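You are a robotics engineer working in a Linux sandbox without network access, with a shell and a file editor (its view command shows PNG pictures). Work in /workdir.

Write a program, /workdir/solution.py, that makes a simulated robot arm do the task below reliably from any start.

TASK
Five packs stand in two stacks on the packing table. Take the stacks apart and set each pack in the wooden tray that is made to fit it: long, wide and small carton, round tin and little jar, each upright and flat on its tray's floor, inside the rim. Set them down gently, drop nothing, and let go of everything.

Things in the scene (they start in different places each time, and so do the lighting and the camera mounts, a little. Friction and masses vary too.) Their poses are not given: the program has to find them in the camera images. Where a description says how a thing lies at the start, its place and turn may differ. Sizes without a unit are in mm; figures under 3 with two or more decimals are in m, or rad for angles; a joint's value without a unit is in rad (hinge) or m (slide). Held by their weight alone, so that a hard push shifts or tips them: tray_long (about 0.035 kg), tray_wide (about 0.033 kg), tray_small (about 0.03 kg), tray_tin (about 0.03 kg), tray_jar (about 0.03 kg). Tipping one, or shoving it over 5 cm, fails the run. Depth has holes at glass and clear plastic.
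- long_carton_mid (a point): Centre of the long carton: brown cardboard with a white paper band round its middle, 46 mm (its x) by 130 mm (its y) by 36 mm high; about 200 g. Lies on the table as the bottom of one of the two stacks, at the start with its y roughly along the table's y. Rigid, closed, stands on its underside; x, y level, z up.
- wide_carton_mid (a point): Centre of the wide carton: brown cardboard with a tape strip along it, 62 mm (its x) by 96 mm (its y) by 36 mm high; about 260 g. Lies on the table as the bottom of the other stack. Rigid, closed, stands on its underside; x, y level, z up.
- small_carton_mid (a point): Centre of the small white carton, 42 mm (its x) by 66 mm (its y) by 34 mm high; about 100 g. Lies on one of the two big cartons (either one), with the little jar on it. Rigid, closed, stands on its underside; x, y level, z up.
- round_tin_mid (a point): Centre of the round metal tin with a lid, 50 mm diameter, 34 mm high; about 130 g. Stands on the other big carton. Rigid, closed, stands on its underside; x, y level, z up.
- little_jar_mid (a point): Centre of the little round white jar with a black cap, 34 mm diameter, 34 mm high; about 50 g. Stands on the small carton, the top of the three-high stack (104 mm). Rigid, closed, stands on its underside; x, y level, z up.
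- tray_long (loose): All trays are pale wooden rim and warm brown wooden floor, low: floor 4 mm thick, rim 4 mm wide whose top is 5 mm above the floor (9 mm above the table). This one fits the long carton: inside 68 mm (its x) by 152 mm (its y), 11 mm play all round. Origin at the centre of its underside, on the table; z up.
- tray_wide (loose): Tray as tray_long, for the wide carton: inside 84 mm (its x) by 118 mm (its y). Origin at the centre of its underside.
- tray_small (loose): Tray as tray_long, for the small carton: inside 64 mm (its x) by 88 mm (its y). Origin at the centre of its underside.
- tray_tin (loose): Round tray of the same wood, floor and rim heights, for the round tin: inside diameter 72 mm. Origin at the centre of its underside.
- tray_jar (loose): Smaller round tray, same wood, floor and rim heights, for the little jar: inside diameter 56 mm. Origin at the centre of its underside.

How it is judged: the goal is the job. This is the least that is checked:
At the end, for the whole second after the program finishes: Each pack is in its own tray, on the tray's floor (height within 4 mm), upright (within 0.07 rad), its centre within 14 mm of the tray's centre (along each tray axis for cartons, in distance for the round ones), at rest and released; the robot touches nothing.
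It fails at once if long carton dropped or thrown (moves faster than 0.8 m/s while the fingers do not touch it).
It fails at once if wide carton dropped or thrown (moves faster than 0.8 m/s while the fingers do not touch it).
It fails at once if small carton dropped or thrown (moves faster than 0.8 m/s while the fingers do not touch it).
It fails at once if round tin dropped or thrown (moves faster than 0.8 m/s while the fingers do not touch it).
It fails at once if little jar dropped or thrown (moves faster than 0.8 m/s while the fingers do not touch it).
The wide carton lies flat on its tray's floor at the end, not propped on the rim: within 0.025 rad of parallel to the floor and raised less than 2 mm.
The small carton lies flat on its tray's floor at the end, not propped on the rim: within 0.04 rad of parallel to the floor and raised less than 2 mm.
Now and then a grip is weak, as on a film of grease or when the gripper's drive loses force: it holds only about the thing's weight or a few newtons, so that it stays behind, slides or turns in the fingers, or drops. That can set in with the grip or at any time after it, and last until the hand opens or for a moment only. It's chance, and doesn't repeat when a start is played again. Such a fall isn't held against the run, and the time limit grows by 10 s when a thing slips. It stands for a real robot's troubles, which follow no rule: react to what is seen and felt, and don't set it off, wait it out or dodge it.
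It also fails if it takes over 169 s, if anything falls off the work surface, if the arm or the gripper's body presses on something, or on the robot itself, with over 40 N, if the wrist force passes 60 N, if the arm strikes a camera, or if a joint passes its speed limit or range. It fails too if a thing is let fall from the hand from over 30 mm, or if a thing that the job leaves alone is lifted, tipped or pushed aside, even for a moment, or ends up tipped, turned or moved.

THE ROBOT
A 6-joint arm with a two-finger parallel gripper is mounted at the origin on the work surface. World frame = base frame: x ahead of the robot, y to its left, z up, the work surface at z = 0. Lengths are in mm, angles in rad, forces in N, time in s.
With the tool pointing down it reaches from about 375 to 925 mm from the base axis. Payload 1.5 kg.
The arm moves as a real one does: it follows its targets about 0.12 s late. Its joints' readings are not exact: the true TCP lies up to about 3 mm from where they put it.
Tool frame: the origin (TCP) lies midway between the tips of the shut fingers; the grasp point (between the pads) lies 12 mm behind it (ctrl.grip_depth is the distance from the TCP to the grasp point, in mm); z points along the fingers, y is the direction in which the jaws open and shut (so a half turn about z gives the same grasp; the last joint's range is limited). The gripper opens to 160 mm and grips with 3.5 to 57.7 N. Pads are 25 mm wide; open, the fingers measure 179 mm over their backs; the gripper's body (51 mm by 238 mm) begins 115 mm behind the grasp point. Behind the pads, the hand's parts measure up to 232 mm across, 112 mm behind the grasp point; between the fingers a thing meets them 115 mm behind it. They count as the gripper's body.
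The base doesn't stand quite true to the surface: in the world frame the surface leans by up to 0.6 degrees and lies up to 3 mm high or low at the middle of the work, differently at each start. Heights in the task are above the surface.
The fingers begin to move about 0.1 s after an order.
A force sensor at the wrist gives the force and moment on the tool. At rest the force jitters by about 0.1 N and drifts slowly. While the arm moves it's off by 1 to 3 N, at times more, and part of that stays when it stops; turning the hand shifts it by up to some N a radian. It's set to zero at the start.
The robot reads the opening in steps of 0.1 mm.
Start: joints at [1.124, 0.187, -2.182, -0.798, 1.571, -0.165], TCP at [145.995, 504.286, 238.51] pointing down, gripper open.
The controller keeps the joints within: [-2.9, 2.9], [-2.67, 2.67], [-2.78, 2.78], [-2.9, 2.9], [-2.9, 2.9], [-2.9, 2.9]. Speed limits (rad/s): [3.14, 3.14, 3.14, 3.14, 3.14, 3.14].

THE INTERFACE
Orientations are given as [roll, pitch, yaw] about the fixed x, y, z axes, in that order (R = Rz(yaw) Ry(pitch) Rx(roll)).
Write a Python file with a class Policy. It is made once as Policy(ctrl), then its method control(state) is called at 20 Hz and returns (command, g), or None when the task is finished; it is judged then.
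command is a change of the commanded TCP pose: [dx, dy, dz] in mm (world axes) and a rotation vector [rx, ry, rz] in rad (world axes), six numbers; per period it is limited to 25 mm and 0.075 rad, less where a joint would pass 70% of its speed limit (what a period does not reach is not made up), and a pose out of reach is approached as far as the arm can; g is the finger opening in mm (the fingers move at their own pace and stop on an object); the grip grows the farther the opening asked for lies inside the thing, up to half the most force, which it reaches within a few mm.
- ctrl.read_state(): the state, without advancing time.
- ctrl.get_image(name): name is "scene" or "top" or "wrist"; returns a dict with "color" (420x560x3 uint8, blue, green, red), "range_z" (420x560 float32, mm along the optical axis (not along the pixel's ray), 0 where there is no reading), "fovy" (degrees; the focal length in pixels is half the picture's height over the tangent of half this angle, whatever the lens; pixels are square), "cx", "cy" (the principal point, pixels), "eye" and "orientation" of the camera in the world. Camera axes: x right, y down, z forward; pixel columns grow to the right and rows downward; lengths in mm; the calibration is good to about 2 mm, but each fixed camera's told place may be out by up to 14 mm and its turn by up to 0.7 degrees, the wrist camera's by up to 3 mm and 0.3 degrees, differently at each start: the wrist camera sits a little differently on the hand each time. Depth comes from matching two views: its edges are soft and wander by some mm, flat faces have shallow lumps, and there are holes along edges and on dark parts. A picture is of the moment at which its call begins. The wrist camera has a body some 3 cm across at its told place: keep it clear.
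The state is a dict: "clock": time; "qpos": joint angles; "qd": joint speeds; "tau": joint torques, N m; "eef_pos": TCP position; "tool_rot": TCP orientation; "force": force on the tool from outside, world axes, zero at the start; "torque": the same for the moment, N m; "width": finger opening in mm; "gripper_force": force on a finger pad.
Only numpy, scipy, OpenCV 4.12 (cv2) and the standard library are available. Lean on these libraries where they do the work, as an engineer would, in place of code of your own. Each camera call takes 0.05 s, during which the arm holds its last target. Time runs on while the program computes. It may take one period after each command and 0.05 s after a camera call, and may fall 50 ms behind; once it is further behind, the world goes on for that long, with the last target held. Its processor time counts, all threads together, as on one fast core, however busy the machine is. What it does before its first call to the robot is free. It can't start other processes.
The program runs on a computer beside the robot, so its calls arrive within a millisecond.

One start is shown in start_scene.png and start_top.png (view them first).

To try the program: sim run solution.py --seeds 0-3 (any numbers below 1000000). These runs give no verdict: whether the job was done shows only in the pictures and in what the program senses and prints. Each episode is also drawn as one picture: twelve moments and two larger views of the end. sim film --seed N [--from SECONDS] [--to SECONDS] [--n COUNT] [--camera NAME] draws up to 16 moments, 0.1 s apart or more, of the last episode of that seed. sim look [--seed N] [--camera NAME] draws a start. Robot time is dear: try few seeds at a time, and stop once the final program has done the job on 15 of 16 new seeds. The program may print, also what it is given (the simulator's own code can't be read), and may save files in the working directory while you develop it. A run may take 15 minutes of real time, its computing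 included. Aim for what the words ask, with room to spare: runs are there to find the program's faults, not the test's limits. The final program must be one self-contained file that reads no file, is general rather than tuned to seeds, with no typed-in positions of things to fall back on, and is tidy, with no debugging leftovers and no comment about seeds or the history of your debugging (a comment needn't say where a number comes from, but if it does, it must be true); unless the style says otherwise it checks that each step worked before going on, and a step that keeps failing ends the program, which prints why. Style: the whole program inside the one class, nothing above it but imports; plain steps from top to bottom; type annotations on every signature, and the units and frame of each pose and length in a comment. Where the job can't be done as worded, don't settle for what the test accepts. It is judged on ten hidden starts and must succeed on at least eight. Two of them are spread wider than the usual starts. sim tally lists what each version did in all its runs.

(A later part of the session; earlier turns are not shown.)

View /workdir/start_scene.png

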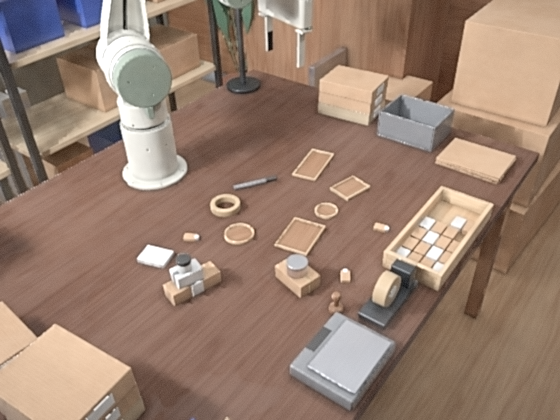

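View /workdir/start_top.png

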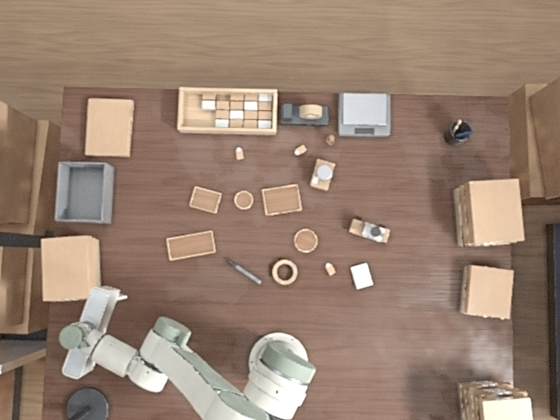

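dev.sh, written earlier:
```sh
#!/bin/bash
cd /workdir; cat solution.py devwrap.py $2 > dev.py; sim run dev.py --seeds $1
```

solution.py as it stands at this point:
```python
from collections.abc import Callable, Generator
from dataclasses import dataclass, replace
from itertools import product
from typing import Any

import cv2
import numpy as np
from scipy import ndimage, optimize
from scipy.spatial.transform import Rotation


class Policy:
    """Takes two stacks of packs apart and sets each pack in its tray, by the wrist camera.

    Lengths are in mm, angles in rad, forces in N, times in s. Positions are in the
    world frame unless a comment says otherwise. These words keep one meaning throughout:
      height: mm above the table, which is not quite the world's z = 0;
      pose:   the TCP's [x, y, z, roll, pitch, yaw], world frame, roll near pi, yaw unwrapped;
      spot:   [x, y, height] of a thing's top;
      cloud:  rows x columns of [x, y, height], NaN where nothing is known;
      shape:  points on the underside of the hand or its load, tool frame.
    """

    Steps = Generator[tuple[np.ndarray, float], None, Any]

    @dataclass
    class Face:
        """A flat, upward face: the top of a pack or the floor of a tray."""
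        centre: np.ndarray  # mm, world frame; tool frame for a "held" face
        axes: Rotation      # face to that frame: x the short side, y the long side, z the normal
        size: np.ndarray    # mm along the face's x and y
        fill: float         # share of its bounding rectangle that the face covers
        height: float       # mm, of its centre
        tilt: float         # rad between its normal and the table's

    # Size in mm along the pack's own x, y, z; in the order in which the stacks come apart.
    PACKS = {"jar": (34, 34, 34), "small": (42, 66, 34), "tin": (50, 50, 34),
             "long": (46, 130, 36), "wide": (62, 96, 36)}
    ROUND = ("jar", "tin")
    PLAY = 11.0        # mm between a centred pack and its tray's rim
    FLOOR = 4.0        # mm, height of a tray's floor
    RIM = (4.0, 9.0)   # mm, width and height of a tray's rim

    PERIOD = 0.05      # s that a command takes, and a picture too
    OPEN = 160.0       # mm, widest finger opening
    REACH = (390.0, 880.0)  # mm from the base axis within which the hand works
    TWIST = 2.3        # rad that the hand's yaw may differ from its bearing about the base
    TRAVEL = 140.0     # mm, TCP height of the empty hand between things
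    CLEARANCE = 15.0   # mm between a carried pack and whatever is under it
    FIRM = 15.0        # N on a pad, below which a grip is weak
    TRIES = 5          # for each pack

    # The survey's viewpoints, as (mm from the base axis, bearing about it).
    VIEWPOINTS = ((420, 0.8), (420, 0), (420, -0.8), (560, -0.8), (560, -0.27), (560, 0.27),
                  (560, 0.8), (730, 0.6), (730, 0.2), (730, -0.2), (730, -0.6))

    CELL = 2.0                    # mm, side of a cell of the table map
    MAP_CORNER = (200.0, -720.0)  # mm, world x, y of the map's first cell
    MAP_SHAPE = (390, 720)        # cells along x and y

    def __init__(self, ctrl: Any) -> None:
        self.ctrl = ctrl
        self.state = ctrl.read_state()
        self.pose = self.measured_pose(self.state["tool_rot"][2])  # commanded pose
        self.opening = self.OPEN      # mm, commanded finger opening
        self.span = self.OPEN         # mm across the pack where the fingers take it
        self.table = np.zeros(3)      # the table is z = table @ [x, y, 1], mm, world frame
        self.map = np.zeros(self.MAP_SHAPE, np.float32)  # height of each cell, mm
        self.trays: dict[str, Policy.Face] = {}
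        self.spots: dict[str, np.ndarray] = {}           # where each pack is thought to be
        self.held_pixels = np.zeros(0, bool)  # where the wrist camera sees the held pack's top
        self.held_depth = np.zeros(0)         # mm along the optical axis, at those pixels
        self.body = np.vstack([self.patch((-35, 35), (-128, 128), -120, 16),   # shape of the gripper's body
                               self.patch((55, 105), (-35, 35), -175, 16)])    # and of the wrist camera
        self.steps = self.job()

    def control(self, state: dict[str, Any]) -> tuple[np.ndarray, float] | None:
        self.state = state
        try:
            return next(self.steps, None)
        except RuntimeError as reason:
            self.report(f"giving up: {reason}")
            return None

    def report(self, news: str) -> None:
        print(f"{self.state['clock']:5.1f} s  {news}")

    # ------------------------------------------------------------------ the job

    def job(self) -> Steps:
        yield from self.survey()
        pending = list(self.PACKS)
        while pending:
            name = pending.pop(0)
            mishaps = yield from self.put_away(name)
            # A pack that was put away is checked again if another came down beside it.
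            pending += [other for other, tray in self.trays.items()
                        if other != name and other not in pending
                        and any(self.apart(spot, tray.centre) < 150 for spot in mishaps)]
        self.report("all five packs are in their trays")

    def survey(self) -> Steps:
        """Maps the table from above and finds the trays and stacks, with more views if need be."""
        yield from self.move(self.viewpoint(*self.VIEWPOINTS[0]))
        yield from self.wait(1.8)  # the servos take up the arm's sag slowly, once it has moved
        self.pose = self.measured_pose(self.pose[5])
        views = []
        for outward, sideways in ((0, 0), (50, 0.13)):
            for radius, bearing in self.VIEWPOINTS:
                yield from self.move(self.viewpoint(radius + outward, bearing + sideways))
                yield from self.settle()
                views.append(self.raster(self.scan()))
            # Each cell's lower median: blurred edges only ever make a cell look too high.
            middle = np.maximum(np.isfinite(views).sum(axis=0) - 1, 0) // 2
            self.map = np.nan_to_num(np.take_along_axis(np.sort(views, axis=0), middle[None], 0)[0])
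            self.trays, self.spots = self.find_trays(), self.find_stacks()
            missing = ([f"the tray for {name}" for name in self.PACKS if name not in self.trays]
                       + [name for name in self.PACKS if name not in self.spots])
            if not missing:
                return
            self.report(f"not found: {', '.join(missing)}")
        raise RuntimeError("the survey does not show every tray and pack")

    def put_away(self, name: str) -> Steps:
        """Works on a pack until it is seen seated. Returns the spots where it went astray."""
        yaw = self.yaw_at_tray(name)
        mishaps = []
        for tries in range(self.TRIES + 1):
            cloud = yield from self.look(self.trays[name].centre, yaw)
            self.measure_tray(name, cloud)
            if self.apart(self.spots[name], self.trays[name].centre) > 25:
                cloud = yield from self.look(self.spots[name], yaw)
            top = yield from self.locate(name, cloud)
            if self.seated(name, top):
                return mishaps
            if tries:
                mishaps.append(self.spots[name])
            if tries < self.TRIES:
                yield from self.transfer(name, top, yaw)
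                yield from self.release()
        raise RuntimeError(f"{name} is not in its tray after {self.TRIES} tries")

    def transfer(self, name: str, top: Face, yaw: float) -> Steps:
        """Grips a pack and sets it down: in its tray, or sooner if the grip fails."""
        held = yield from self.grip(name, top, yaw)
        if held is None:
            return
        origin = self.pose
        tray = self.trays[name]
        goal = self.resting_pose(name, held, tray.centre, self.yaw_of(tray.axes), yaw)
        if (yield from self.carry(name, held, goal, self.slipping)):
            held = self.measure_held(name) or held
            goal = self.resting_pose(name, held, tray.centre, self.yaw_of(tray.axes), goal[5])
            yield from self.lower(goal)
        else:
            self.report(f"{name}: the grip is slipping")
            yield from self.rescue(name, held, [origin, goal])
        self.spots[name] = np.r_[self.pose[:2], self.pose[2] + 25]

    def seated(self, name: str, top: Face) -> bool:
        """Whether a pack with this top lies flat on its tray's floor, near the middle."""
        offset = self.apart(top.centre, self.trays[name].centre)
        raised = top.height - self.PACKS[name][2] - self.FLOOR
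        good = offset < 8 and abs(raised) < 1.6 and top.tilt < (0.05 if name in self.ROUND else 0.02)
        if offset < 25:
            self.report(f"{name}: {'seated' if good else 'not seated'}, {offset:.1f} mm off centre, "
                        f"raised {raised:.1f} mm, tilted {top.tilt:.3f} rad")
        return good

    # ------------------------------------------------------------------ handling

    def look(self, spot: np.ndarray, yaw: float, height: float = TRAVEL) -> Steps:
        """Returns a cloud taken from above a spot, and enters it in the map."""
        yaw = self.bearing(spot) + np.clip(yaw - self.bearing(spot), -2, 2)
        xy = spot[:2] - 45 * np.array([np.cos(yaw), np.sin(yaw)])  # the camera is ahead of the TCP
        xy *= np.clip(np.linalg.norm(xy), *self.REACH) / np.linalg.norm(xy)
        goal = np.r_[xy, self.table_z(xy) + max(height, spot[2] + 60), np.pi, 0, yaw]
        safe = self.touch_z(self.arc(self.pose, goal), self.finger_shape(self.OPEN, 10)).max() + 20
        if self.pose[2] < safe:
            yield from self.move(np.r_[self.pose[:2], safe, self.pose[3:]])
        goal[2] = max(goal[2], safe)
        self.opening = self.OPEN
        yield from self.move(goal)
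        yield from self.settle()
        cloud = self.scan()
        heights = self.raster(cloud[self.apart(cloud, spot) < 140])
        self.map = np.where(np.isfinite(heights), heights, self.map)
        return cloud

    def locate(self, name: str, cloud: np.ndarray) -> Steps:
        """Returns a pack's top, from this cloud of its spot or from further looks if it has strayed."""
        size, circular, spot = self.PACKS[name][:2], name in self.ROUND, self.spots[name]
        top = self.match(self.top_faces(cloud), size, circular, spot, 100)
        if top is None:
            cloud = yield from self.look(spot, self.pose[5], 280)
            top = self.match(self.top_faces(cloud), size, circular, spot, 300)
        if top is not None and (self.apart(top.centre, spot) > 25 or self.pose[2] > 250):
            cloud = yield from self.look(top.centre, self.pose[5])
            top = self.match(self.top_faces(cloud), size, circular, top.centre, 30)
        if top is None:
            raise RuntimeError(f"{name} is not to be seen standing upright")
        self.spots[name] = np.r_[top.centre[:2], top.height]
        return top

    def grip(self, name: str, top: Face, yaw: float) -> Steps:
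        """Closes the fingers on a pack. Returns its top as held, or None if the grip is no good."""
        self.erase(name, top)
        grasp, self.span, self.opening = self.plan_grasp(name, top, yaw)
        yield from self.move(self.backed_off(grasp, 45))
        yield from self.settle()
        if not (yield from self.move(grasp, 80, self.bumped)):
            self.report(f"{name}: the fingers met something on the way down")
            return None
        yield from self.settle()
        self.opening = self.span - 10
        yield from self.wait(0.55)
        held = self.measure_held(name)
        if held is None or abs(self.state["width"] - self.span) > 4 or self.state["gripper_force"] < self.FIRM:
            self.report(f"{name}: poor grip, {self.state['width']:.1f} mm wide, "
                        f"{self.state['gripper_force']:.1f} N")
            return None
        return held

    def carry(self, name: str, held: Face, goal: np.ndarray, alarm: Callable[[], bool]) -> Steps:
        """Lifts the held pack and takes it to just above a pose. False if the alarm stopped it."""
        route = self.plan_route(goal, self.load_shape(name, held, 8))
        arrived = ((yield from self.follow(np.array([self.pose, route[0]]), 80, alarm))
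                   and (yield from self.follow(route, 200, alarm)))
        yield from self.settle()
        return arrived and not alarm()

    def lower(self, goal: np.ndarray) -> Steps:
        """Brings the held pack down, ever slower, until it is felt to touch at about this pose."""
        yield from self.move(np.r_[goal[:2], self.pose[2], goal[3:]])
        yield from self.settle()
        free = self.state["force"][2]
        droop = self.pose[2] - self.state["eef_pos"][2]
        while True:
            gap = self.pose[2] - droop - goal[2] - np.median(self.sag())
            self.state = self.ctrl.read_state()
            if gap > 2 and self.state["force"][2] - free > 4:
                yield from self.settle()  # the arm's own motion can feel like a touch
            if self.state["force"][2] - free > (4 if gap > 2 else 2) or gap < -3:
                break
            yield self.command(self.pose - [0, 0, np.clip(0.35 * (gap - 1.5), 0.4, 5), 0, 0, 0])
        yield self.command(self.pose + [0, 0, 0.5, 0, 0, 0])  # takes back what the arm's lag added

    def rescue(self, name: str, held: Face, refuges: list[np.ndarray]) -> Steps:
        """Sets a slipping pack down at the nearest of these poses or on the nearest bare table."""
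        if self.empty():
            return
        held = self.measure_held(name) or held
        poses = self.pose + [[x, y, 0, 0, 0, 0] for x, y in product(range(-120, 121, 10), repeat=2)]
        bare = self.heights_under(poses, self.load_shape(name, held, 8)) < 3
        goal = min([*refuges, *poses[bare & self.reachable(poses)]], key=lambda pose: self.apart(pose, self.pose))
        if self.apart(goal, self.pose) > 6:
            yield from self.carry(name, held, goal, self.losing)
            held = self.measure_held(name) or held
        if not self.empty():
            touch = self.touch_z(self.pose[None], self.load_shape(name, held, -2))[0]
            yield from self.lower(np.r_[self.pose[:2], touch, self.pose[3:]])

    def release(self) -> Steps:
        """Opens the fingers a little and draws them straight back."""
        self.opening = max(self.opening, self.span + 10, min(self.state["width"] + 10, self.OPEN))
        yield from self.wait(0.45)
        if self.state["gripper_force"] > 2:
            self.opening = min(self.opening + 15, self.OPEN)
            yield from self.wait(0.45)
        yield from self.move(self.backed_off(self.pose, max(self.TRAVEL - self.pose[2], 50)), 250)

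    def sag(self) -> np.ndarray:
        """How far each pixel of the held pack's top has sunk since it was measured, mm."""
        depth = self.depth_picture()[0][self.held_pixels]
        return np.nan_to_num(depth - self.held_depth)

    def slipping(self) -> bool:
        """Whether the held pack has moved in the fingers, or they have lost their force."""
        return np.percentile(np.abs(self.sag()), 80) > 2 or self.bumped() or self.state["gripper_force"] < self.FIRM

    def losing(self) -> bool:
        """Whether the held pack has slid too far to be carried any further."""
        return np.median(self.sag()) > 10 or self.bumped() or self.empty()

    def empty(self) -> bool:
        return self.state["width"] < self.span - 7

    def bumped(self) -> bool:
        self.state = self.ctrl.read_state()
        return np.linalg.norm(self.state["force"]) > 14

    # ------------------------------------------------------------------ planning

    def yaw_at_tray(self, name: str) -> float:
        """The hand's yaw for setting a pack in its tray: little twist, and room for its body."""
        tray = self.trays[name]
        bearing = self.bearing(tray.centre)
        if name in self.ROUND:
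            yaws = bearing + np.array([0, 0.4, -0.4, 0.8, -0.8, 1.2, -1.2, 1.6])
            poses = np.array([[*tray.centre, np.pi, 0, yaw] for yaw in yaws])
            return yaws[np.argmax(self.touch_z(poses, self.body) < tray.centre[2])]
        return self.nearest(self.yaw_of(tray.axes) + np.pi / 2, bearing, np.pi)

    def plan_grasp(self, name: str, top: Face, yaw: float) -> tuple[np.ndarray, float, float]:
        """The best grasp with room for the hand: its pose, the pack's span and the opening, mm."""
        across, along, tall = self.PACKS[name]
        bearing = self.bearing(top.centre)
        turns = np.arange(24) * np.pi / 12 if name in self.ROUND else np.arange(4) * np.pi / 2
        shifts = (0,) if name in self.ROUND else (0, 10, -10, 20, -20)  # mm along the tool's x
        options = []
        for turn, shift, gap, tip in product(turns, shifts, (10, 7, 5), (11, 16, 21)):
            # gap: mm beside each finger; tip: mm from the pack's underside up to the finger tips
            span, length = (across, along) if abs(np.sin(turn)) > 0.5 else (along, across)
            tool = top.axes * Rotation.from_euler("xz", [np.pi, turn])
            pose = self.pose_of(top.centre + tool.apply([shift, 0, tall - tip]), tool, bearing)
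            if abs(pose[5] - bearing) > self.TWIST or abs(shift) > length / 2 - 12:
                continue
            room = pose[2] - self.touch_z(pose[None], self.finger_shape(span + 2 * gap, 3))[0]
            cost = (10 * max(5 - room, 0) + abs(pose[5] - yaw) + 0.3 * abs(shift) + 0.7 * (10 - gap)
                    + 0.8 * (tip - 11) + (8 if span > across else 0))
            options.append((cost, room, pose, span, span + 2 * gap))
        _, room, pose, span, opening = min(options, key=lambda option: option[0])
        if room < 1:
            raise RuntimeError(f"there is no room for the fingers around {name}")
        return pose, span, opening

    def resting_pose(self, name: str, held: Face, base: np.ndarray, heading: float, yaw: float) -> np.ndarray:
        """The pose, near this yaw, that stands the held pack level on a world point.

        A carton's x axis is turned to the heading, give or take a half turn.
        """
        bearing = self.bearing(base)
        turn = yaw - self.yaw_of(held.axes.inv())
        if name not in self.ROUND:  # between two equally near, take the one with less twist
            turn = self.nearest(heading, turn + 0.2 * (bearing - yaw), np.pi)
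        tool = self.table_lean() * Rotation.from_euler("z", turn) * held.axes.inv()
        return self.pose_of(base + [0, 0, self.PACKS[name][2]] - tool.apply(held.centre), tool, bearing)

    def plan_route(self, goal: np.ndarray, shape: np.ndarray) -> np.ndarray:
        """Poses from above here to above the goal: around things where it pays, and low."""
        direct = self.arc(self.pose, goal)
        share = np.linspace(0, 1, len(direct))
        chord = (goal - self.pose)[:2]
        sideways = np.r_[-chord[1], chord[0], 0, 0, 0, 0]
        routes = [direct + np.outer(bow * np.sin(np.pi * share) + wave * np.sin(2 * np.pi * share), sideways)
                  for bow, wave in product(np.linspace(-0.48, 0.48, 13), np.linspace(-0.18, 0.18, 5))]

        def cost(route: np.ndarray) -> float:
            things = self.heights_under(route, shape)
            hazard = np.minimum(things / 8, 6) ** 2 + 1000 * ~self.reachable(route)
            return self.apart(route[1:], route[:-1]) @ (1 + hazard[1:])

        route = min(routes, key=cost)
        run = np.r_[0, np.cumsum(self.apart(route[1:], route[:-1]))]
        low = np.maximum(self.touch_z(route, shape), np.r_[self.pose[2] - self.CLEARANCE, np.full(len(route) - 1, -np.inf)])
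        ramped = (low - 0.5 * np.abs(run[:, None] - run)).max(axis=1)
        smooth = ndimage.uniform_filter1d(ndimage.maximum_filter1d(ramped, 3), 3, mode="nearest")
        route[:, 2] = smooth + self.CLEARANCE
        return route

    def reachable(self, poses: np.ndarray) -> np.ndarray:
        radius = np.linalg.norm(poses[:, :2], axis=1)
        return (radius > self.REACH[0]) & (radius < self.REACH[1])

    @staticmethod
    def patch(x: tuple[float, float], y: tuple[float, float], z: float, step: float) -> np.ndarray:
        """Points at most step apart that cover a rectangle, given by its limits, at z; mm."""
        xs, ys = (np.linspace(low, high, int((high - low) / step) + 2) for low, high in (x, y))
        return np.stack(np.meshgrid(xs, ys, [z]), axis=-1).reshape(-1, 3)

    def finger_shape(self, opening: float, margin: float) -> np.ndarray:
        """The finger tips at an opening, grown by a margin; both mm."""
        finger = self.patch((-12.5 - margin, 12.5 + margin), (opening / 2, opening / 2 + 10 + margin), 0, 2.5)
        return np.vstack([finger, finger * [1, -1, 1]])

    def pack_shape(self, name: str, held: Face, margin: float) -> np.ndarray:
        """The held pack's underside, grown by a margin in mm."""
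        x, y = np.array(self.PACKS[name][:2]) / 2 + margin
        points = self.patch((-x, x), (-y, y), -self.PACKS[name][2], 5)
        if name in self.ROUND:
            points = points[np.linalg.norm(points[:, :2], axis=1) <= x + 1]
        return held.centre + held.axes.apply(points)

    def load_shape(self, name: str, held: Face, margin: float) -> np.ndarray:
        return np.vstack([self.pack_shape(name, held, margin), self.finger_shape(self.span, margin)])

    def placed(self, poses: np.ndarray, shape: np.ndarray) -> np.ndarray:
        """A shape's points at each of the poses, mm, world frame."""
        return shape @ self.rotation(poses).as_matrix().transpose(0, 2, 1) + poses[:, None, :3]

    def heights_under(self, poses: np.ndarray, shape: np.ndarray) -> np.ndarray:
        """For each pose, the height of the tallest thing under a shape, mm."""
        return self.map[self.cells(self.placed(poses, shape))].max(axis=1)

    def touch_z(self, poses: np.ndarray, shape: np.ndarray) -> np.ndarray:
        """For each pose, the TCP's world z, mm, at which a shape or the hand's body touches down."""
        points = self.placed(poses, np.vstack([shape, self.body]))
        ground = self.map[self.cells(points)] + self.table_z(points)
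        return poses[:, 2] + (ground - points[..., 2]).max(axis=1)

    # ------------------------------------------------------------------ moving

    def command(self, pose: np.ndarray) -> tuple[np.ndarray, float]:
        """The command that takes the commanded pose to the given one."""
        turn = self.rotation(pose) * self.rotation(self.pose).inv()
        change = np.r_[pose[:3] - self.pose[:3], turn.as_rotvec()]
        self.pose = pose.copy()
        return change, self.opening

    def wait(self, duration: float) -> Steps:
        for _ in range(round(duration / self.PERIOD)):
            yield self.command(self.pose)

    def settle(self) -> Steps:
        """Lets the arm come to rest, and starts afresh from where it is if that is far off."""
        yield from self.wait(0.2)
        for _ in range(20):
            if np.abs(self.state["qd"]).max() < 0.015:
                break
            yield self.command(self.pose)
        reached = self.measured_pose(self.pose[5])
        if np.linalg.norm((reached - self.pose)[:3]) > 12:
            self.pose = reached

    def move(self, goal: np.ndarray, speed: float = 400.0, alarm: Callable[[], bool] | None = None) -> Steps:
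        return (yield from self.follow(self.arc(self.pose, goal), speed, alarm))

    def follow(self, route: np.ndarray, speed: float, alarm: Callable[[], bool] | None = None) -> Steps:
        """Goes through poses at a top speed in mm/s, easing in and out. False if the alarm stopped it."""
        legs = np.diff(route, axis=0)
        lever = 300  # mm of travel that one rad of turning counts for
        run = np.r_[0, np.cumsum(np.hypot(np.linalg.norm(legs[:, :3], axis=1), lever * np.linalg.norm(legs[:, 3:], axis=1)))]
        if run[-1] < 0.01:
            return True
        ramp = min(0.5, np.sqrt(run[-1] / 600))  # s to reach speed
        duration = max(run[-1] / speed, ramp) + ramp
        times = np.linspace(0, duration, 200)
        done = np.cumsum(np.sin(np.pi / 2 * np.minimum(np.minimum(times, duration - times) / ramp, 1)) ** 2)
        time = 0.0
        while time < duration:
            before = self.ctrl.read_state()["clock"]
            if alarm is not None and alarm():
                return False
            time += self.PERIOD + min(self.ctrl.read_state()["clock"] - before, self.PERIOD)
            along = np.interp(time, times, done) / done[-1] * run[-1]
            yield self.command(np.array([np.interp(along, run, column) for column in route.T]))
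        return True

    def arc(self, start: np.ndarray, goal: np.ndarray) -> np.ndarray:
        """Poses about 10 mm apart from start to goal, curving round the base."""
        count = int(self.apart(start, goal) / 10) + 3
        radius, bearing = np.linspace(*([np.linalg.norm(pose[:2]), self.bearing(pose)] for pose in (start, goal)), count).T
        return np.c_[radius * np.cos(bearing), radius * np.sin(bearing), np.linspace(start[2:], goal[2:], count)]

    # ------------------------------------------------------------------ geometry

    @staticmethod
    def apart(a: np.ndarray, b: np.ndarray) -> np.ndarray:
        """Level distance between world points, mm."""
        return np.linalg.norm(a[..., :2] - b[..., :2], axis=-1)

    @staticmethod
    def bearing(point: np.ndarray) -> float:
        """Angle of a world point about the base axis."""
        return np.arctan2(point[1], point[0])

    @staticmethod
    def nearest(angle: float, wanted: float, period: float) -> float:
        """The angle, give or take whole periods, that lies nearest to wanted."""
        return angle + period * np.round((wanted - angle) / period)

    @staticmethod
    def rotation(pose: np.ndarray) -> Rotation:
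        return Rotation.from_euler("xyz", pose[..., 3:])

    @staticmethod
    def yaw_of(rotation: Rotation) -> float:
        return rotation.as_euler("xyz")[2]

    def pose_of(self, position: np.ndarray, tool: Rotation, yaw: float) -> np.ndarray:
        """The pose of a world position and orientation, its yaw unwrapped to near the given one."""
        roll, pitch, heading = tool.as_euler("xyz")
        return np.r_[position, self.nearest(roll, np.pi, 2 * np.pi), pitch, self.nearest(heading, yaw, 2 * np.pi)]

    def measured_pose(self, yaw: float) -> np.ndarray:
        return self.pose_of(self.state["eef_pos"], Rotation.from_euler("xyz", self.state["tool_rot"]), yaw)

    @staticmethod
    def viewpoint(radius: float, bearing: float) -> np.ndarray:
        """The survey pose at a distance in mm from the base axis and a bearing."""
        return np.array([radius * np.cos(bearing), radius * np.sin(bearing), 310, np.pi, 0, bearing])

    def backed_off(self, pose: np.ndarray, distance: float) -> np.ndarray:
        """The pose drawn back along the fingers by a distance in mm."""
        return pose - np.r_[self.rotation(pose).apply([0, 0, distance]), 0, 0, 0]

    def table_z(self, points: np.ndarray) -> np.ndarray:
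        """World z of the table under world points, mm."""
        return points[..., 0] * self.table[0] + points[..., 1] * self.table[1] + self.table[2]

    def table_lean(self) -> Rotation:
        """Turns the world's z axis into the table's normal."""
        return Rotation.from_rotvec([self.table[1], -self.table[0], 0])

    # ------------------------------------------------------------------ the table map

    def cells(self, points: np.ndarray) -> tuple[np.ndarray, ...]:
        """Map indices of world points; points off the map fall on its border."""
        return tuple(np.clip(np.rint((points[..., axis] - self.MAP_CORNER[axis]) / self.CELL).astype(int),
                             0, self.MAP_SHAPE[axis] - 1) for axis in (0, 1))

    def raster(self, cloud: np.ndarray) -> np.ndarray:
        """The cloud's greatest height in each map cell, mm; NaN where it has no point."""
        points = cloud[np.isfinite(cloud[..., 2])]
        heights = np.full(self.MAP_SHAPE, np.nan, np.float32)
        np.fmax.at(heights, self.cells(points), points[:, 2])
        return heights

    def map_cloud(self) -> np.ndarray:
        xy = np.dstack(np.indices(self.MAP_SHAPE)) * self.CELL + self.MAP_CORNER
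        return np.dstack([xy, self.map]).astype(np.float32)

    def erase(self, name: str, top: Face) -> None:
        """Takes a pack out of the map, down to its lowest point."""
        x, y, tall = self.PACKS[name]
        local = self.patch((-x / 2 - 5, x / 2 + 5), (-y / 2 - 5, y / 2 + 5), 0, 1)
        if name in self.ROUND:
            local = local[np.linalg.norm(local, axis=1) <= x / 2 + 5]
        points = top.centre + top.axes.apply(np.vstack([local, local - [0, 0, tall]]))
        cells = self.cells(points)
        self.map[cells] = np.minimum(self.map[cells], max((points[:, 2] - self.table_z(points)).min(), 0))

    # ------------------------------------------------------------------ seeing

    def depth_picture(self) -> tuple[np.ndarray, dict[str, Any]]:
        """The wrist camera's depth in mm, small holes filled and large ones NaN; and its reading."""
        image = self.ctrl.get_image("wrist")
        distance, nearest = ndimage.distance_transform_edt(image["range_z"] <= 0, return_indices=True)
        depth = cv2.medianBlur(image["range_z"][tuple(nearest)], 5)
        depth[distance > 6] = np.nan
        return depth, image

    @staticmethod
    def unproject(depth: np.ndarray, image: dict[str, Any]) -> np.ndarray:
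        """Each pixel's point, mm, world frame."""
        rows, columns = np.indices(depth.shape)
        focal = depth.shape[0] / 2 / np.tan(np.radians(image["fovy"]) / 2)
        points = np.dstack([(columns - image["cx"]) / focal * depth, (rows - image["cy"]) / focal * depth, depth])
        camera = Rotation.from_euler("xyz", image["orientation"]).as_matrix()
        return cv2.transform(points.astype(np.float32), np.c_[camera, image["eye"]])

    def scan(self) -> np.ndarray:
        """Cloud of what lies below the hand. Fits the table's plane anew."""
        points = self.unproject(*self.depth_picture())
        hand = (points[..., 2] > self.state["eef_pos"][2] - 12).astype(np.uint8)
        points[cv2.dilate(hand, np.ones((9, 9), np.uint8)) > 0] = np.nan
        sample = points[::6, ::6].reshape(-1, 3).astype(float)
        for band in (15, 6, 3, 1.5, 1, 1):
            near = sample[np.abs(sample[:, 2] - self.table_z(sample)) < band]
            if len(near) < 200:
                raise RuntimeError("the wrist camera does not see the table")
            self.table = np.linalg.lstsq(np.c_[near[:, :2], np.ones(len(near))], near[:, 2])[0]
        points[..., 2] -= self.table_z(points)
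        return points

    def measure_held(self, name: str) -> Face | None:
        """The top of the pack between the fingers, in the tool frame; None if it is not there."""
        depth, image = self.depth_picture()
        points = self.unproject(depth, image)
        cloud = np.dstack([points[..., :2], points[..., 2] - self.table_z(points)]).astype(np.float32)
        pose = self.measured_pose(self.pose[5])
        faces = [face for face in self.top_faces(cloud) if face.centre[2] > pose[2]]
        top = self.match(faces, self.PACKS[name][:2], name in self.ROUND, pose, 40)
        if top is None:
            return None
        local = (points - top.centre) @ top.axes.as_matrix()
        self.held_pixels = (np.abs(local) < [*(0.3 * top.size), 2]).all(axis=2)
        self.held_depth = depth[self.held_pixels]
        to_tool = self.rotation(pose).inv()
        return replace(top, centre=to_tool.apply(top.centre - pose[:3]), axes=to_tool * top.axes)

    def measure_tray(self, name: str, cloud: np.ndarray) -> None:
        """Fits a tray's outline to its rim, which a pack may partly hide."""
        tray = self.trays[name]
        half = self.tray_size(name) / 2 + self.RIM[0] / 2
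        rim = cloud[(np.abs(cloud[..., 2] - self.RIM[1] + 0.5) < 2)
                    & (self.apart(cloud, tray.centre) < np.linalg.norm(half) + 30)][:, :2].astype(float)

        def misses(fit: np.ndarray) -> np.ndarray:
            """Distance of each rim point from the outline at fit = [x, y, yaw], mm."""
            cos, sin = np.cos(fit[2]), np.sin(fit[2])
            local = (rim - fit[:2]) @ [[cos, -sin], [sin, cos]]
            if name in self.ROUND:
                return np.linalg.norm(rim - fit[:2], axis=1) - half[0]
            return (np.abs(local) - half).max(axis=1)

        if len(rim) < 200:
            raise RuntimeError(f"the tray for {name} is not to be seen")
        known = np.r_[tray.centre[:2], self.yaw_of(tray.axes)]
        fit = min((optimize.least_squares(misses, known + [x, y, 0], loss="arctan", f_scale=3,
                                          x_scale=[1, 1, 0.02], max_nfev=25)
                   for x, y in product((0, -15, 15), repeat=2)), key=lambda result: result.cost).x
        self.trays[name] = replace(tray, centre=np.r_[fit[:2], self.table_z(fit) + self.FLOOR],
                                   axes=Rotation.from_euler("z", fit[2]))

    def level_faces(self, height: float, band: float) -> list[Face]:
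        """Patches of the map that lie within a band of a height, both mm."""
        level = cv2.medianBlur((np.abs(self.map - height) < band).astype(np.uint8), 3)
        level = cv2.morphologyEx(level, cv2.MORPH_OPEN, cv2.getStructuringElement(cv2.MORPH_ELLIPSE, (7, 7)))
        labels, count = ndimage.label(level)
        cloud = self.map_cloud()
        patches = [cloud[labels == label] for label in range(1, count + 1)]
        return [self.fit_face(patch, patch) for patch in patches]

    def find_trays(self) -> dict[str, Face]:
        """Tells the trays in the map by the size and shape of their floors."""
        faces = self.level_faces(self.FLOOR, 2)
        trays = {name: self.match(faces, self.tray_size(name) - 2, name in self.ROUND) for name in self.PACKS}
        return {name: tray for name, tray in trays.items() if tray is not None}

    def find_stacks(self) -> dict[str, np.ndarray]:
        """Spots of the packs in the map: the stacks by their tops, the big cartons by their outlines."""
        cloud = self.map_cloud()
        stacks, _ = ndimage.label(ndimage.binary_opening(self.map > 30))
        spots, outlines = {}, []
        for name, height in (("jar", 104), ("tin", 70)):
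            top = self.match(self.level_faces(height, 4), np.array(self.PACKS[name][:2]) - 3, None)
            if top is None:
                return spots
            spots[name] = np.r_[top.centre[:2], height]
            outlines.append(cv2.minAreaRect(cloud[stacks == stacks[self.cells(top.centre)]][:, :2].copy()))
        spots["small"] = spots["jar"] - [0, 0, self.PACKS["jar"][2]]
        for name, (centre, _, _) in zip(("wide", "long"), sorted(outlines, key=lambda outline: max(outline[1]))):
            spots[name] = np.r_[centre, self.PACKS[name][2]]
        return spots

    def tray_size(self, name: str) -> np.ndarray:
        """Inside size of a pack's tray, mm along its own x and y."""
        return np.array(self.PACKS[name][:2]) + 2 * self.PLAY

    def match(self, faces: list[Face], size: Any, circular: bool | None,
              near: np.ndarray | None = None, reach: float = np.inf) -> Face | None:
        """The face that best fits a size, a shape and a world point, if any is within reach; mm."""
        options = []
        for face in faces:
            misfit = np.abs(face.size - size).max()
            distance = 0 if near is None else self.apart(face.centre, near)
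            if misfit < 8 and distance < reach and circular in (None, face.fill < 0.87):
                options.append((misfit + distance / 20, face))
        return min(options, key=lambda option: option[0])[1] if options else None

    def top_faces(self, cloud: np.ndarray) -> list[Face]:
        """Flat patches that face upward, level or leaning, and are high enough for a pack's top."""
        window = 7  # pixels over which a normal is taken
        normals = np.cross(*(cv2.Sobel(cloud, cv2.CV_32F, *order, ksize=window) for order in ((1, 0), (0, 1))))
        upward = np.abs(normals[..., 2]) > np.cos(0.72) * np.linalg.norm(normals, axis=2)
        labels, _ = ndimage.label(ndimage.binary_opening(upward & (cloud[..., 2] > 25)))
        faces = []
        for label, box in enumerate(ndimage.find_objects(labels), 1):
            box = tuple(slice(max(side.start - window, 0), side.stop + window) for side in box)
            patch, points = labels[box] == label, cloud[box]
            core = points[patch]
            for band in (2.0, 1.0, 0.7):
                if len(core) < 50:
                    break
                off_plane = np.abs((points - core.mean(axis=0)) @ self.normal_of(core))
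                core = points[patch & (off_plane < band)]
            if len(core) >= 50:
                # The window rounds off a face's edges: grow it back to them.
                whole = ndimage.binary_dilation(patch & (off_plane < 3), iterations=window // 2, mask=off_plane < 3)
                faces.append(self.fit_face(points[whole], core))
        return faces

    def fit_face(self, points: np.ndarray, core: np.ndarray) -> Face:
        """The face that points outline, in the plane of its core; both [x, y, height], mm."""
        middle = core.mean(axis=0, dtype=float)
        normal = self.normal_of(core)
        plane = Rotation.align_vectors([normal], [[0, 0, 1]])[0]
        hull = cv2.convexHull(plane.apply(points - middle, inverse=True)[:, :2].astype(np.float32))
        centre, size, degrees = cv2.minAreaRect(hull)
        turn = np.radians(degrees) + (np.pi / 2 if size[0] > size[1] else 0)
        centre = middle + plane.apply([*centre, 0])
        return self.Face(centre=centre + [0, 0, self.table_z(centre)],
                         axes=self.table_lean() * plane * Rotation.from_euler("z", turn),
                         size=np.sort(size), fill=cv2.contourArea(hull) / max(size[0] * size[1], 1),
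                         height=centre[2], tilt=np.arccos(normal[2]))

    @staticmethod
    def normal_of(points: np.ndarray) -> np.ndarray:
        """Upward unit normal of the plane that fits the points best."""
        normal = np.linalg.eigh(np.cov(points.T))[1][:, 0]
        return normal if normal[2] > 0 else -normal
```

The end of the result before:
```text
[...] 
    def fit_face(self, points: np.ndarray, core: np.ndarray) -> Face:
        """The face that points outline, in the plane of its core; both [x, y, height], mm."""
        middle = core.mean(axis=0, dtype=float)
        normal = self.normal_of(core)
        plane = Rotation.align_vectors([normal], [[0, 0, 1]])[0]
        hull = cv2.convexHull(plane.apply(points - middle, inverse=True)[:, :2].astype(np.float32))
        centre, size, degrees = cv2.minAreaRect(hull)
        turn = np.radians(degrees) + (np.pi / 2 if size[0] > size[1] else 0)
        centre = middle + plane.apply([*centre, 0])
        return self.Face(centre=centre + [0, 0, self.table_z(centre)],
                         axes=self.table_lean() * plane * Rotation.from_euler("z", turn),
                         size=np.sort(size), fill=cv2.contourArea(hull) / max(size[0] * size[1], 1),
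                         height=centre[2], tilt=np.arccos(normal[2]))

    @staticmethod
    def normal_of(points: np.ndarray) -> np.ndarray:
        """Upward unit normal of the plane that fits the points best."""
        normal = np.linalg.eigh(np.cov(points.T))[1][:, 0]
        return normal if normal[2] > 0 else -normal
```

```bash
cd /workdir; python3 - <<'E'
s=open('solution.py').read()
def between(a,b,new):
    global s
    i=s.index(a);j=s.index(b,i);s=s[:i]+new+s[j:]
def rep(a,b):
    global s
    assert s.count(a)==1,a
    s=s.replace(a,b)
between("        free = self.state[\"force\"][2]","        yield self.command(self.pose + [0, 0, 0.5",'''        free = self.state["force"][2]                    # N, before the pack touches
        droop = self.pose[2] - self.state["eef_pos"][2]  # mm that the arm hangs below its target
        slid = 0.0                                       # mm that the pack has slid down meanwhile
        while True:
            slid = max(slid, np.median(self.sag()))
            gap = self.pose[2] - droop - slid - goal[2]  # mm still to go
            self.state = self.ctrl.read_state()
            if gap > 2 and self.state["force"][2] - free > 4:
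                yield from self.settle()  # the arm's own motion can feel like a touch
            if self.state["force"][2] - free > (4 if gap > 2 else 2) or gap < -3:
                break
            yield self.command(self.pose - [0, 0, np.clip(0.35 * (gap - 1.5), 0.4, 5), 0, 0, 0])
''')
rep('''        yield from self.move(self.backed_off(grasp, 45))
''','''        safe = self.touch_z(self.arc(self.pose, grasp), self.finger_shape(self.opening, 30)).max() + 15
        yield from self.move(self.backed_off(grasp, max(min(safe, self.pose[2]) - grasp[2], 45)))
''')
rep('''        held = self.measure_held(name)
        if held is None or abs(self.state["width"] - self.span) > 4 or self.state["gripper_force"] < self.FIRM:
            self.report(f"{name}: poor grip, {self.state['width']:.1f} mm wide, "
                        f"{self.state['gripper_force']:.1f} N")
''','''        held, width, force = self.measure_held(name), self.state["width"], self.state["gripper_force"]
        if held is None or abs(width - self.span) > 4 or force < self.FIRM:
            self.report(f"{name}: poor grip, {width:.1f} mm wide, {force:.1f} N")
''')
rep('''        goal = min([*refuges, *poses[bare & self.reachable(poses)]], key=lambda pose: self.apart(pose, self.pose))
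''','''        places = np.vstack([refuges, poses[bare & self.reachable(poses)]])
        goal = places[np.argmin(self.apart(places, self.pose))]
''')
rep('''        return np.percentile(np.abs(self.sag()), 80) > 2 or self.bumped() or self.state["gripper_force"] < self.FIRM
''','''        moved = np.percentile(np.abs(self.sag()), 80) > 2  # mm
        return moved or self.bumped() or self.state["gripper_force"] < self.FIRM
''')
rep('''        low = np.maximum(self.touch_z(route, shape), np.r_[self.pose[2] - self.CLEARANCE, np.full(len(route) - 1, -np.inf)])
        ramped = (low - 0.5 * np.abs(run[:, None] - run)).max(axis=1)
''','''        low = self.touch_z(route, shape)
        low[0] = max(low[0], self.pose[2] - self.CLEARANCE)
        ramped = (low - 0.5 * np.abs(run[:, None] - run)).max(axis=1)  # no steeper than 1 in 2
''')
rep('''        legs = np.diff(route, axis=0)
        lever = 300  # mm of travel that one rad of turning counts for
        run = np.r_[0, np.cumsum(np.hypot(np.linalg.norm(legs[:, :3], axis=1), lever * np.linalg.norm(legs[:, 3:], axis=1)))]
''','''        legs = np.diff(route, axis=0) * [1, 1, 1, 300, 300, 300]  # a rad of turning counts for 300 mm
        run = np.r_[0, np.cumsum(np.linalg.norm(legs, axis=1))]
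''')
rep('''        radius, bearing = np.linspace(*([np.linalg.norm(pose[:2]), self.bearing(pose)] for pose in (start, goal)), count).T
        return np.c_[radius * np.cos(bearing), radius * np.sin(bearing), np.linspace(start[2:], goal[2:], count)]
''','''        radius = np.linspace(np.linalg.norm(start[:2]), np.linalg.norm(goal[:2]), count)
        bearing = np.linspace(self.bearing(start), self.bearing(goal), count)
        poses = np.linspace(start, goal, count)
        poses[:, 0], poses[:, 1] = radius * np.cos(bearing), radius * np.sin(bearing)
        return poses
''')
rep('''        return np.r_[position, self.nearest(roll, np.pi, 2 * np.pi), pitch, self.nearest(heading, yaw, 2 * np.pi)]
''','''        return np.r_[position, roll % (2 * np.pi), pitch, self.nearest(heading, yaw, 2 * np.pi)]
''')
rep('''        points = np.dstack([(columns - image["cx"]) / focal * depth, (rows - image["cy"]) / focal * depth, depth])
''','''        points = np.dstack([(columns - image["cx"]) / focal * depth,
                            (rows - image["cy"]) / focal * depth, depth])  # camera frame
''')
rep('''        for name, (centre, _, _) in zip(("wide", "long"), sorted(outlines, key=lambda outline: max(outline[1]))):
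''','''        outlines.sort(key=lambda outline: max(outline[1]))
        for name, (centre, _, _) in zip(("wide", "long"), outlines):
''')
rep('''        normals = np.cross(*(cv2.Sobel(cloud, cv2.CV_32F, *order, ksize=window) for order in ((1, 0), (0, 1))))
''','''        normals = np.cross(cv2.Sobel(cloud, cv2.CV_32F, 1, 0, ksize=window),
                           cv2.Sobel(cloud, cv2.CV_32F, 0, 1, ksize=window))
''')
rep('''                whole = ndimage.binary_dilation(patch & (off_plane < 3), iterations=window // 2, mask=off_plane < 3)
''','''                flush = off_plane < 3
                whole = ndimage.binary_dilation(patch & flush, iterations=window // 2, mask=flush)
''')
rep("            for band in (2.0, 1.0, 0.7):\n","            for band in (2.0, 1.0, 0.7):  # mm from the plane\n")
rep("        for band in (15, 6, 3, 1.5, 1, 1):\n","        for band in (15, 6, 3, 1.5, 1, 1):  # mm from the plane\n")
rep('''            cos, sin = np.cos(fit[2]), np.sin(fit[2])
            local = (rim - fit[:2]) @ [[cos, -sin], [sin, cos]]
            if name in self.ROUND:
                return np.linalg.norm(rim - fit[:2], axis=1) - half[0]
            return (np.abs(local) - half).max(axis=1)
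''','''            if name in self.ROUND:
                return self.apart(rim, fit) - half[0]
            cos, sin = np.cos(fit[2]), np.sin(fit[2])
            return (np.abs((rim - fit[:2]) @ [[cos, -sin], [sin, cos]]) - half).max(axis=1)
''')
rep("self.RIM[0] / 2\n","self.RIM[0] / 2  # mm from the centre to the rim's middle\n")
rep("        for outward, sideways in ((0, 0), (50, 0.13)):\n","        for outward, sideways in ((0, 0), (50, 0.13)):  # mm and rad added to each viewpoint\n")
rep("self.spots[name] = np.r_[self.pose[:2], self.pose[2] + 25]","self.spots[name] = self.pose[:3] + [0, 0, 25]  # its top is about 25 mm above the finger tips")
rep("# the camera is ahead of the TCP","# mm; the camera is ahead of the TCP")
rep("        safe = self.touch_z(self.arc(self.pose, goal), self.finger_shape(self.OPEN, 10)).max() + 20\n","        # safe: the world z, mm, at which the open hand clears everything on its way\n        safe = self.touch_z(self.arc(self.pose, goal), self.finger_shape(self.OPEN, 10)).max() + 20\n")
rep("        safe = self.touch_z(self.arc(self.pose, grasp)","        # safe: the world z, mm, at which the fingers clear the pack's neighbours as they line up\n        safe = self.touch_z(self.arc(self.pose, grasp)")
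rep("            room = pose[2] -","            # room: mm that the hand could go lower before touching something\n            room = pose[2] -")
rep("        routes = [direct +","        # Detours bow to one side or weave, by these shares of the distance.\n        routes = [direct +")
rep('''        def cost(route: np.ndarray) -> float:
''','''        def cost(route: np.ndarray) -> float:
            """Length in mm, weighted by how tall the things are that a pack could fall on."""
''')
for sig,doc in [
 ("    def control(self, state: dict[str, Any]) -> tuple[np.ndarray, float] | None:\n","The job's next command; None once it is done or has failed."),
 ("    def job(self) -> Steps:\n","Finds everything, then puts the packs away from the top down."),
 ("    def empty(self) -> bool:\n","Whether the fingers have closed on nothing."),
 ("    def bumped(self) -> bool:\n","Whether the hand presses on something. Reads the state afresh."),
 ("    def reachable(self, poses: np.ndarray) -> np.ndarray:\n","Which of the poses lie well within the arm's reach."),
 ("    def load_shape(self, name: str, held: Face, margin: float) -> np.ndarray:\n","The held pack's underside and the finger tips, grown by a margin in mm."),
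 ("    def wait(self, duration: float) -> Steps:\n","Holds the commanded pose for a time in s."),
 ("    def move(self, goal: np.ndarray, speed: float = 400.0, alarm: Callable[[], bool] | None = None) -> Steps:\n","Goes to a pose at a top speed in mm/s. False if the alarm stopped it."),
 ("    def rotation(pose: np.ndarray) -> Rotation:\n","Tool frame to world frame, for a pose or several."),
 ("    def yaw_of(rotation: Rotation) -> float:\n","Heading of a frame's x axis about the z axis it is given in."),
 ("    def measured_pose(self, yaw: float) -> np.ndarray:\n","The pose that the joints report, its yaw unwrapped to near the given one."),
 ("    def map_cloud(self) -> np.ndarray:\n","The table map as a cloud."),
 ("    def report(self, news: str) -> None:\n","Prints a line with the time."),
]: rep(sig,sig+'        """'+doc+'"""\n')
between("    PLAY = 11.0 ","    # The survey's viewpoints",'''    PLAY = 11.0             # mm between a centred pack and its tray's rim
    FLOOR = 4.0             # mm, height of a tray's floor
    RIM = (4.0, 9.0)        # mm, width and height of a tray's rim

    PERIOD = 0.05           # s that a command takes, and a picture too
    OPEN = 160.0            # mm, widest finger opening
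    REACH = (390.0, 880.0)  # mm from the base axis within which the hand works
    TWIST = 2.3             # rad that the hand's yaw may differ from its bearing about the base
    TRAVEL = 140.0          # mm, TCP height of the empty hand between things
    CLEARANCE = 15.0        # mm between a carried pack and whatever is under it
    FIRM = 15.0             # N on a pad, below which a grip is weak
    TRIES = 5               # for each pack

''')
rep('''        self.body = np.vstack([self.patch((-35, 35), (-128, 128), -120, 16),   # shape of the gripper's body
                               self.patch((55, 105), (-35, 35), -175, 16)])    # and of the wrist camera
''','''        # Shape of the gripper's body and the wrist camera, with a margin; mm, tool frame.
        self.body = np.vstack([self.patch((-35, 35), (-128, 128), -120, 16),
                               self.patch((55, 105), (-35, 35), -175, 16)])
''')
open('solution.py','w').write(s)
E
awk 'length>110{print FILENAME": "FNR": "length}' solution.py; sed -n '285,400p' solution.py; ./dev.sh 40,41 inject.py
```

```text

    def slipping(self) -> bool:
        """Whether the held pack has moved in the fingers, or they have lost their force."""
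        moved = np.percentile(np.abs(self.sag()), 80) > 2  # mm
        return moved or self.bumped() or self.state["gripper_force"] < self.FIRM

    def losing(self) -> bool:
        """Whether the held pack has slid too far to be carried any further."""
        return np.median(self.sag()) > 10 or self.bumped() or self.empty()

    def empty(self) -> bool:
        """Whether the fingers have closed on nothing."""
        return self.state["width"] < self.span - 7

    def bumped(self) -> bool:
        """Whether the hand presses on something. Reads the state afresh."""
        self.state = self.ctrl.read_state()
        return np.linalg.norm(self.state["force"]) > 14

    # ------------------------------------------------------------------ planning

    def yaw_at_tray(self, name: str) -> float:
        """The hand's yaw for setting a pack in its tray: little twist, and room for its body."""
        tray = self.trays[name]
        bearing = self.bearing(tray.centre)
        if name in self.ROUND:
            yaws = bearing + np.array([0, 0.4, -0.4, 0.8, -0.8, 1.2, -1.2, 1.6])
            poses = np.array([[*tray.centre, np.pi, 0, yaw] for yaw in yaws])
            return yaws[np.argmax(self.touch_z(poses, self.body) < tray.centre[2])]
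        return self.nearest(self.yaw_of(tray.axes) + np.pi / 2, bearing, np.pi)

    def plan_grasp(self, name: str, top: Face, yaw: float) -> tuple[np.ndarray, float, float]:
        """The best grasp with room for the hand: its pose, the pack's span and the opening, mm."""
        across, along, tall = self.PACKS[name]
        bearing = self.bearing(top.centre)
        turns = np.arange(24) * np.pi / 12 if name in self.ROUND else np.arange(4) * np.pi / 2
        shifts = (0,) if name in self.ROUND else (0, 10, -10, 20, -20)  # mm along the tool's x
        options = []
        for turn, shift, gap, tip in product(turns, shifts, (10, 7, 5), (11, 16, 21)):
            # gap: mm beside each finger; tip: mm from the pack's underside up to the finger tips
            span, length = (across, along) if abs(np.sin(turn)) > 0.5 else (along, across)
            tool = top.axes * Rotation.from_euler("xz", [np.pi, turn])
            pose = self.pose_of(top.centre + tool.apply([shift, 0, tall - tip]), tool, bearing)
            if abs(pose[5] - bearing) > self.TWIST or abs(shift) > length / 2 - 12:
                continue
            # room: mm that the hand could go lower before touching something
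            room = pose[2] - self.touch_z(pose[None], self.finger_shape(span + 2 * gap, 3))[0]
            cost = (10 * max(5 - room, 0) + abs(pose[5] - yaw) + 0.3 * abs(shift) + 0.7 * (10 - gap)
                    + 0.8 * (tip - 11) + (8 if span > across else 0))
            options.append((cost, room, pose, span, span + 2 * gap))
        _, room, pose, span, opening = min(options, key=lambda option: option[0])
        if room < 1:
            raise RuntimeError(f"there is no room for the fingers around {name}")
        return pose, span, opening

    def resting_pose(self, name: str, held: Face, base: np.ndarray, heading: float, yaw: float) -> np.ndarray:
        """The pose, near this yaw, that stands the held pack level on a world point.

        A carton's x axis is turned to the heading, give or take a half turn.
        """
        bearing = self.bearing(base)
        turn = yaw - self.yaw_of(held.axes.inv())
        if name not in self.ROUND:  # between two equally near, take the one with less twist
            turn = self.nearest(heading, turn + 0.2 * (bearing - yaw), np.pi)
        tool = self.table_lean() * Rotation.from_euler("z", turn) * held.axes.inv()
        return self.pose_of(base + [0, 0, self.PACKS[name][2]] - tool.apply(held.centre), tool, bearing)

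    def plan_route(self, goal: np.ndarray, shape: np.ndarray) -> np.ndarray:
        """Poses from above here to above the goal: around things where it pays, and low."""
        direct = self.arc(self.pose, goal)
        share = np.linspace(0, 1, len(direct))
        chord = (goal - self.pose)[:2]
        sideways = np.r_[-chord[1], chord[0], 0, 0, 0, 0]
        # Detours bow to one side or weave, by these shares of the distance.
        routes = [direct + np.outer(bow * np.sin(np.pi * share) + wave * np.sin(2 * np.pi * share), sideways)
                  for bow, wave in product(np.linspace(-0.48, 0.48, 13), np.linspace(-0.18, 0.18, 5))]

        def cost(route: np.ndarray) -> float:
            """Length in mm, weighted by how tall the things are that a pack could fall on."""
            things = self.heights_under(route, shape)
            hazard = np.minimum(things / 8, 6) ** 2 + 1000 * ~self.reachable(route)
            return self.apart(route[1:], route[:-1]) @ (1 + hazard[1:])

        route = min(routes, key=cost)
        run = np.r_[0, np.cumsum(self.apart(route[1:], route[:-1]))]
        low = self.touch_z(route, shape)
        low[0] = max(low[0], self.pose[2] - self.CLEARANCE)
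        ramped = (low - 0.5 * np.abs(run[:, None] - run)).max(axis=1)  # no steeper than 1 in 2
        smooth = ndimage.uniform_filter1d(ndimage.maximum_filter1d(ramped, 3), 3, mode="nearest")
        route[:, 2] = smooth + self.CLEARANCE
        return route

    def reachable(self, poses: np.ndarray) -> np.ndarray:
        """Which of the poses lie well within the arm's reach."""
        radius = np.linalg.norm(poses[:, :2], axis=1)
        return (radius > self.REACH[0]) & (radius < self.REACH[1])

    @staticmethod
    def patch(x: tuple[float, float], y: tuple[float, float], z: float, step: float) -> np.ndarray:
        """Points at most step apart that cover a rectangle, given by its limits, at z; mm."""
        xs, ys = (np.linspace(low, high, int((high - low) / step) + 2) for low, high in (x, y))
        return np.stack(np.meshgrid(xs, ys, [z]), axis=-1).reshape(-1, 3)

    def finger_shape(self, opening: float, margin: float) -> np.ndarray:
        """The finger tips at an opening, grown by a margin; both mm."""
        finger = self.patch((-12.5 - margin, 12.5 + margin), (opening / 2, opening / 2 + 10 + margin), 0, 2.5)
        return np.vstack([finger, finger * [1, -1, 1]])

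    def pack_shape(self, name: str, held: Face, margin: float) -> np.ndarray:
        """The held pack's underside, grown by a margin in mm."""
        x, y = np.array(self.PACKS[name][:2]) / 2 + margin
        points = self.patch((-x, x), (-y, y), -self.PACKS[name][2], 5)
        if name in self.ROUND:
            points = points[np.linalg.norm(points[:, :2], axis=1) <= x + 1]
        return held.centre + held.axes.apply(points)

seed 40: ran (120.22 s, 0.52 s of it while the program computed)
  peaks (forces smoothed over 0.04 s; joint_speed as a share of its limit): {'wrist_N': 6.19, 'joint_speed': 0.46}
  printed:
    INJECT 27.6 k 2 d 0.1 z 88
     28.2 s  jar: the grip is slipping
     37.4 s  jar: the grip is slipping
     51.0 s  jar: seated, 1.1 mm off centre, raised 0.1 mm, tilted 0.005 rad
    INJECT 58.8 k 2 d 0.5 z 37
     59.3 s  small: the grip is slipping
     76.3 s  small: seated, 1.2 mm off centre, raised -0.1 mm, tilted 0.004 rad
     89.9 s  tin: seated, 1.6 mm off centre, raised 0.1 mm, tilted 0.001 rad
    INJECT 97.5 k 6 d 0.5 z 34
     98.0 s  long: the grip is slipping
    103.4 s  long: seated, 4.1 mm off centre, raised -0.0 mm, tilted 0.001 rad
    118.7 s  wide: seated, 1.0 mm off centre, raised 0.0 mm, tilted 0.003 rad
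    118.7 s  all five packs are in their trays
    /workdir/data/run_1799223459200.pkl max sag 4.3789673
seed 41: ran (139.32 s, 0.97 s of it while the program computed)
  peaks (forces smoothed over 0.04 s; joint_speed as a share of its limit): {'wrist_N': 6.59, 'joint_speed': 0.45}
  printed:
    INJECT 29.4 k 2 d 1.5 z 28
     29.9 s  jar: the grip is slipping
     44.0 s  jar: seated, 0.6 mm off centre, raised 0.2 mm, tilted 0.004 rad
    INJECT 50.9 k 6 d 1.5 z 77
     51.4 s  small: the grip is slipping
     66.5 s  small: seated, 1.1 mm off centre, raised -0.1 mm, tilted 0.002 rad
     72.7 s  tin: the grip is slipping
     86.6 s  tin: seated, 0.9 mm off centre, raised 0.2 mm, tilted 0.005 rad
    INJECT 97.0 k 6 d 0.1 z 39
     97.5 s  long: the grip is slipping
    104.0 s  long: seated, 0.4 mm off centre, raised 0.1 mm, tilted 0.001 rad
    INJECT 113.5 k 1 d 0.1 z 50
    114.0 s  wide: the grip is slipping
    135.1 s  wide: seated, 0.1 mm off centre, raised 0.1 mm, tilted 0.003 rad
    137.8 s  tin: seated, 0.6 mm off centre, raised 0.2 mm, tilted 0.004 rad
    137.8 s  all five packs are in their trays
    /workdir/data/run_1799223453825.pkl max sag 26.015797
seed 40 drawn, picture: /workdir/pics/film_23_40.png
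seed 41 drawn, picture: /workdir/pics/film_23_41.png
2 run
```

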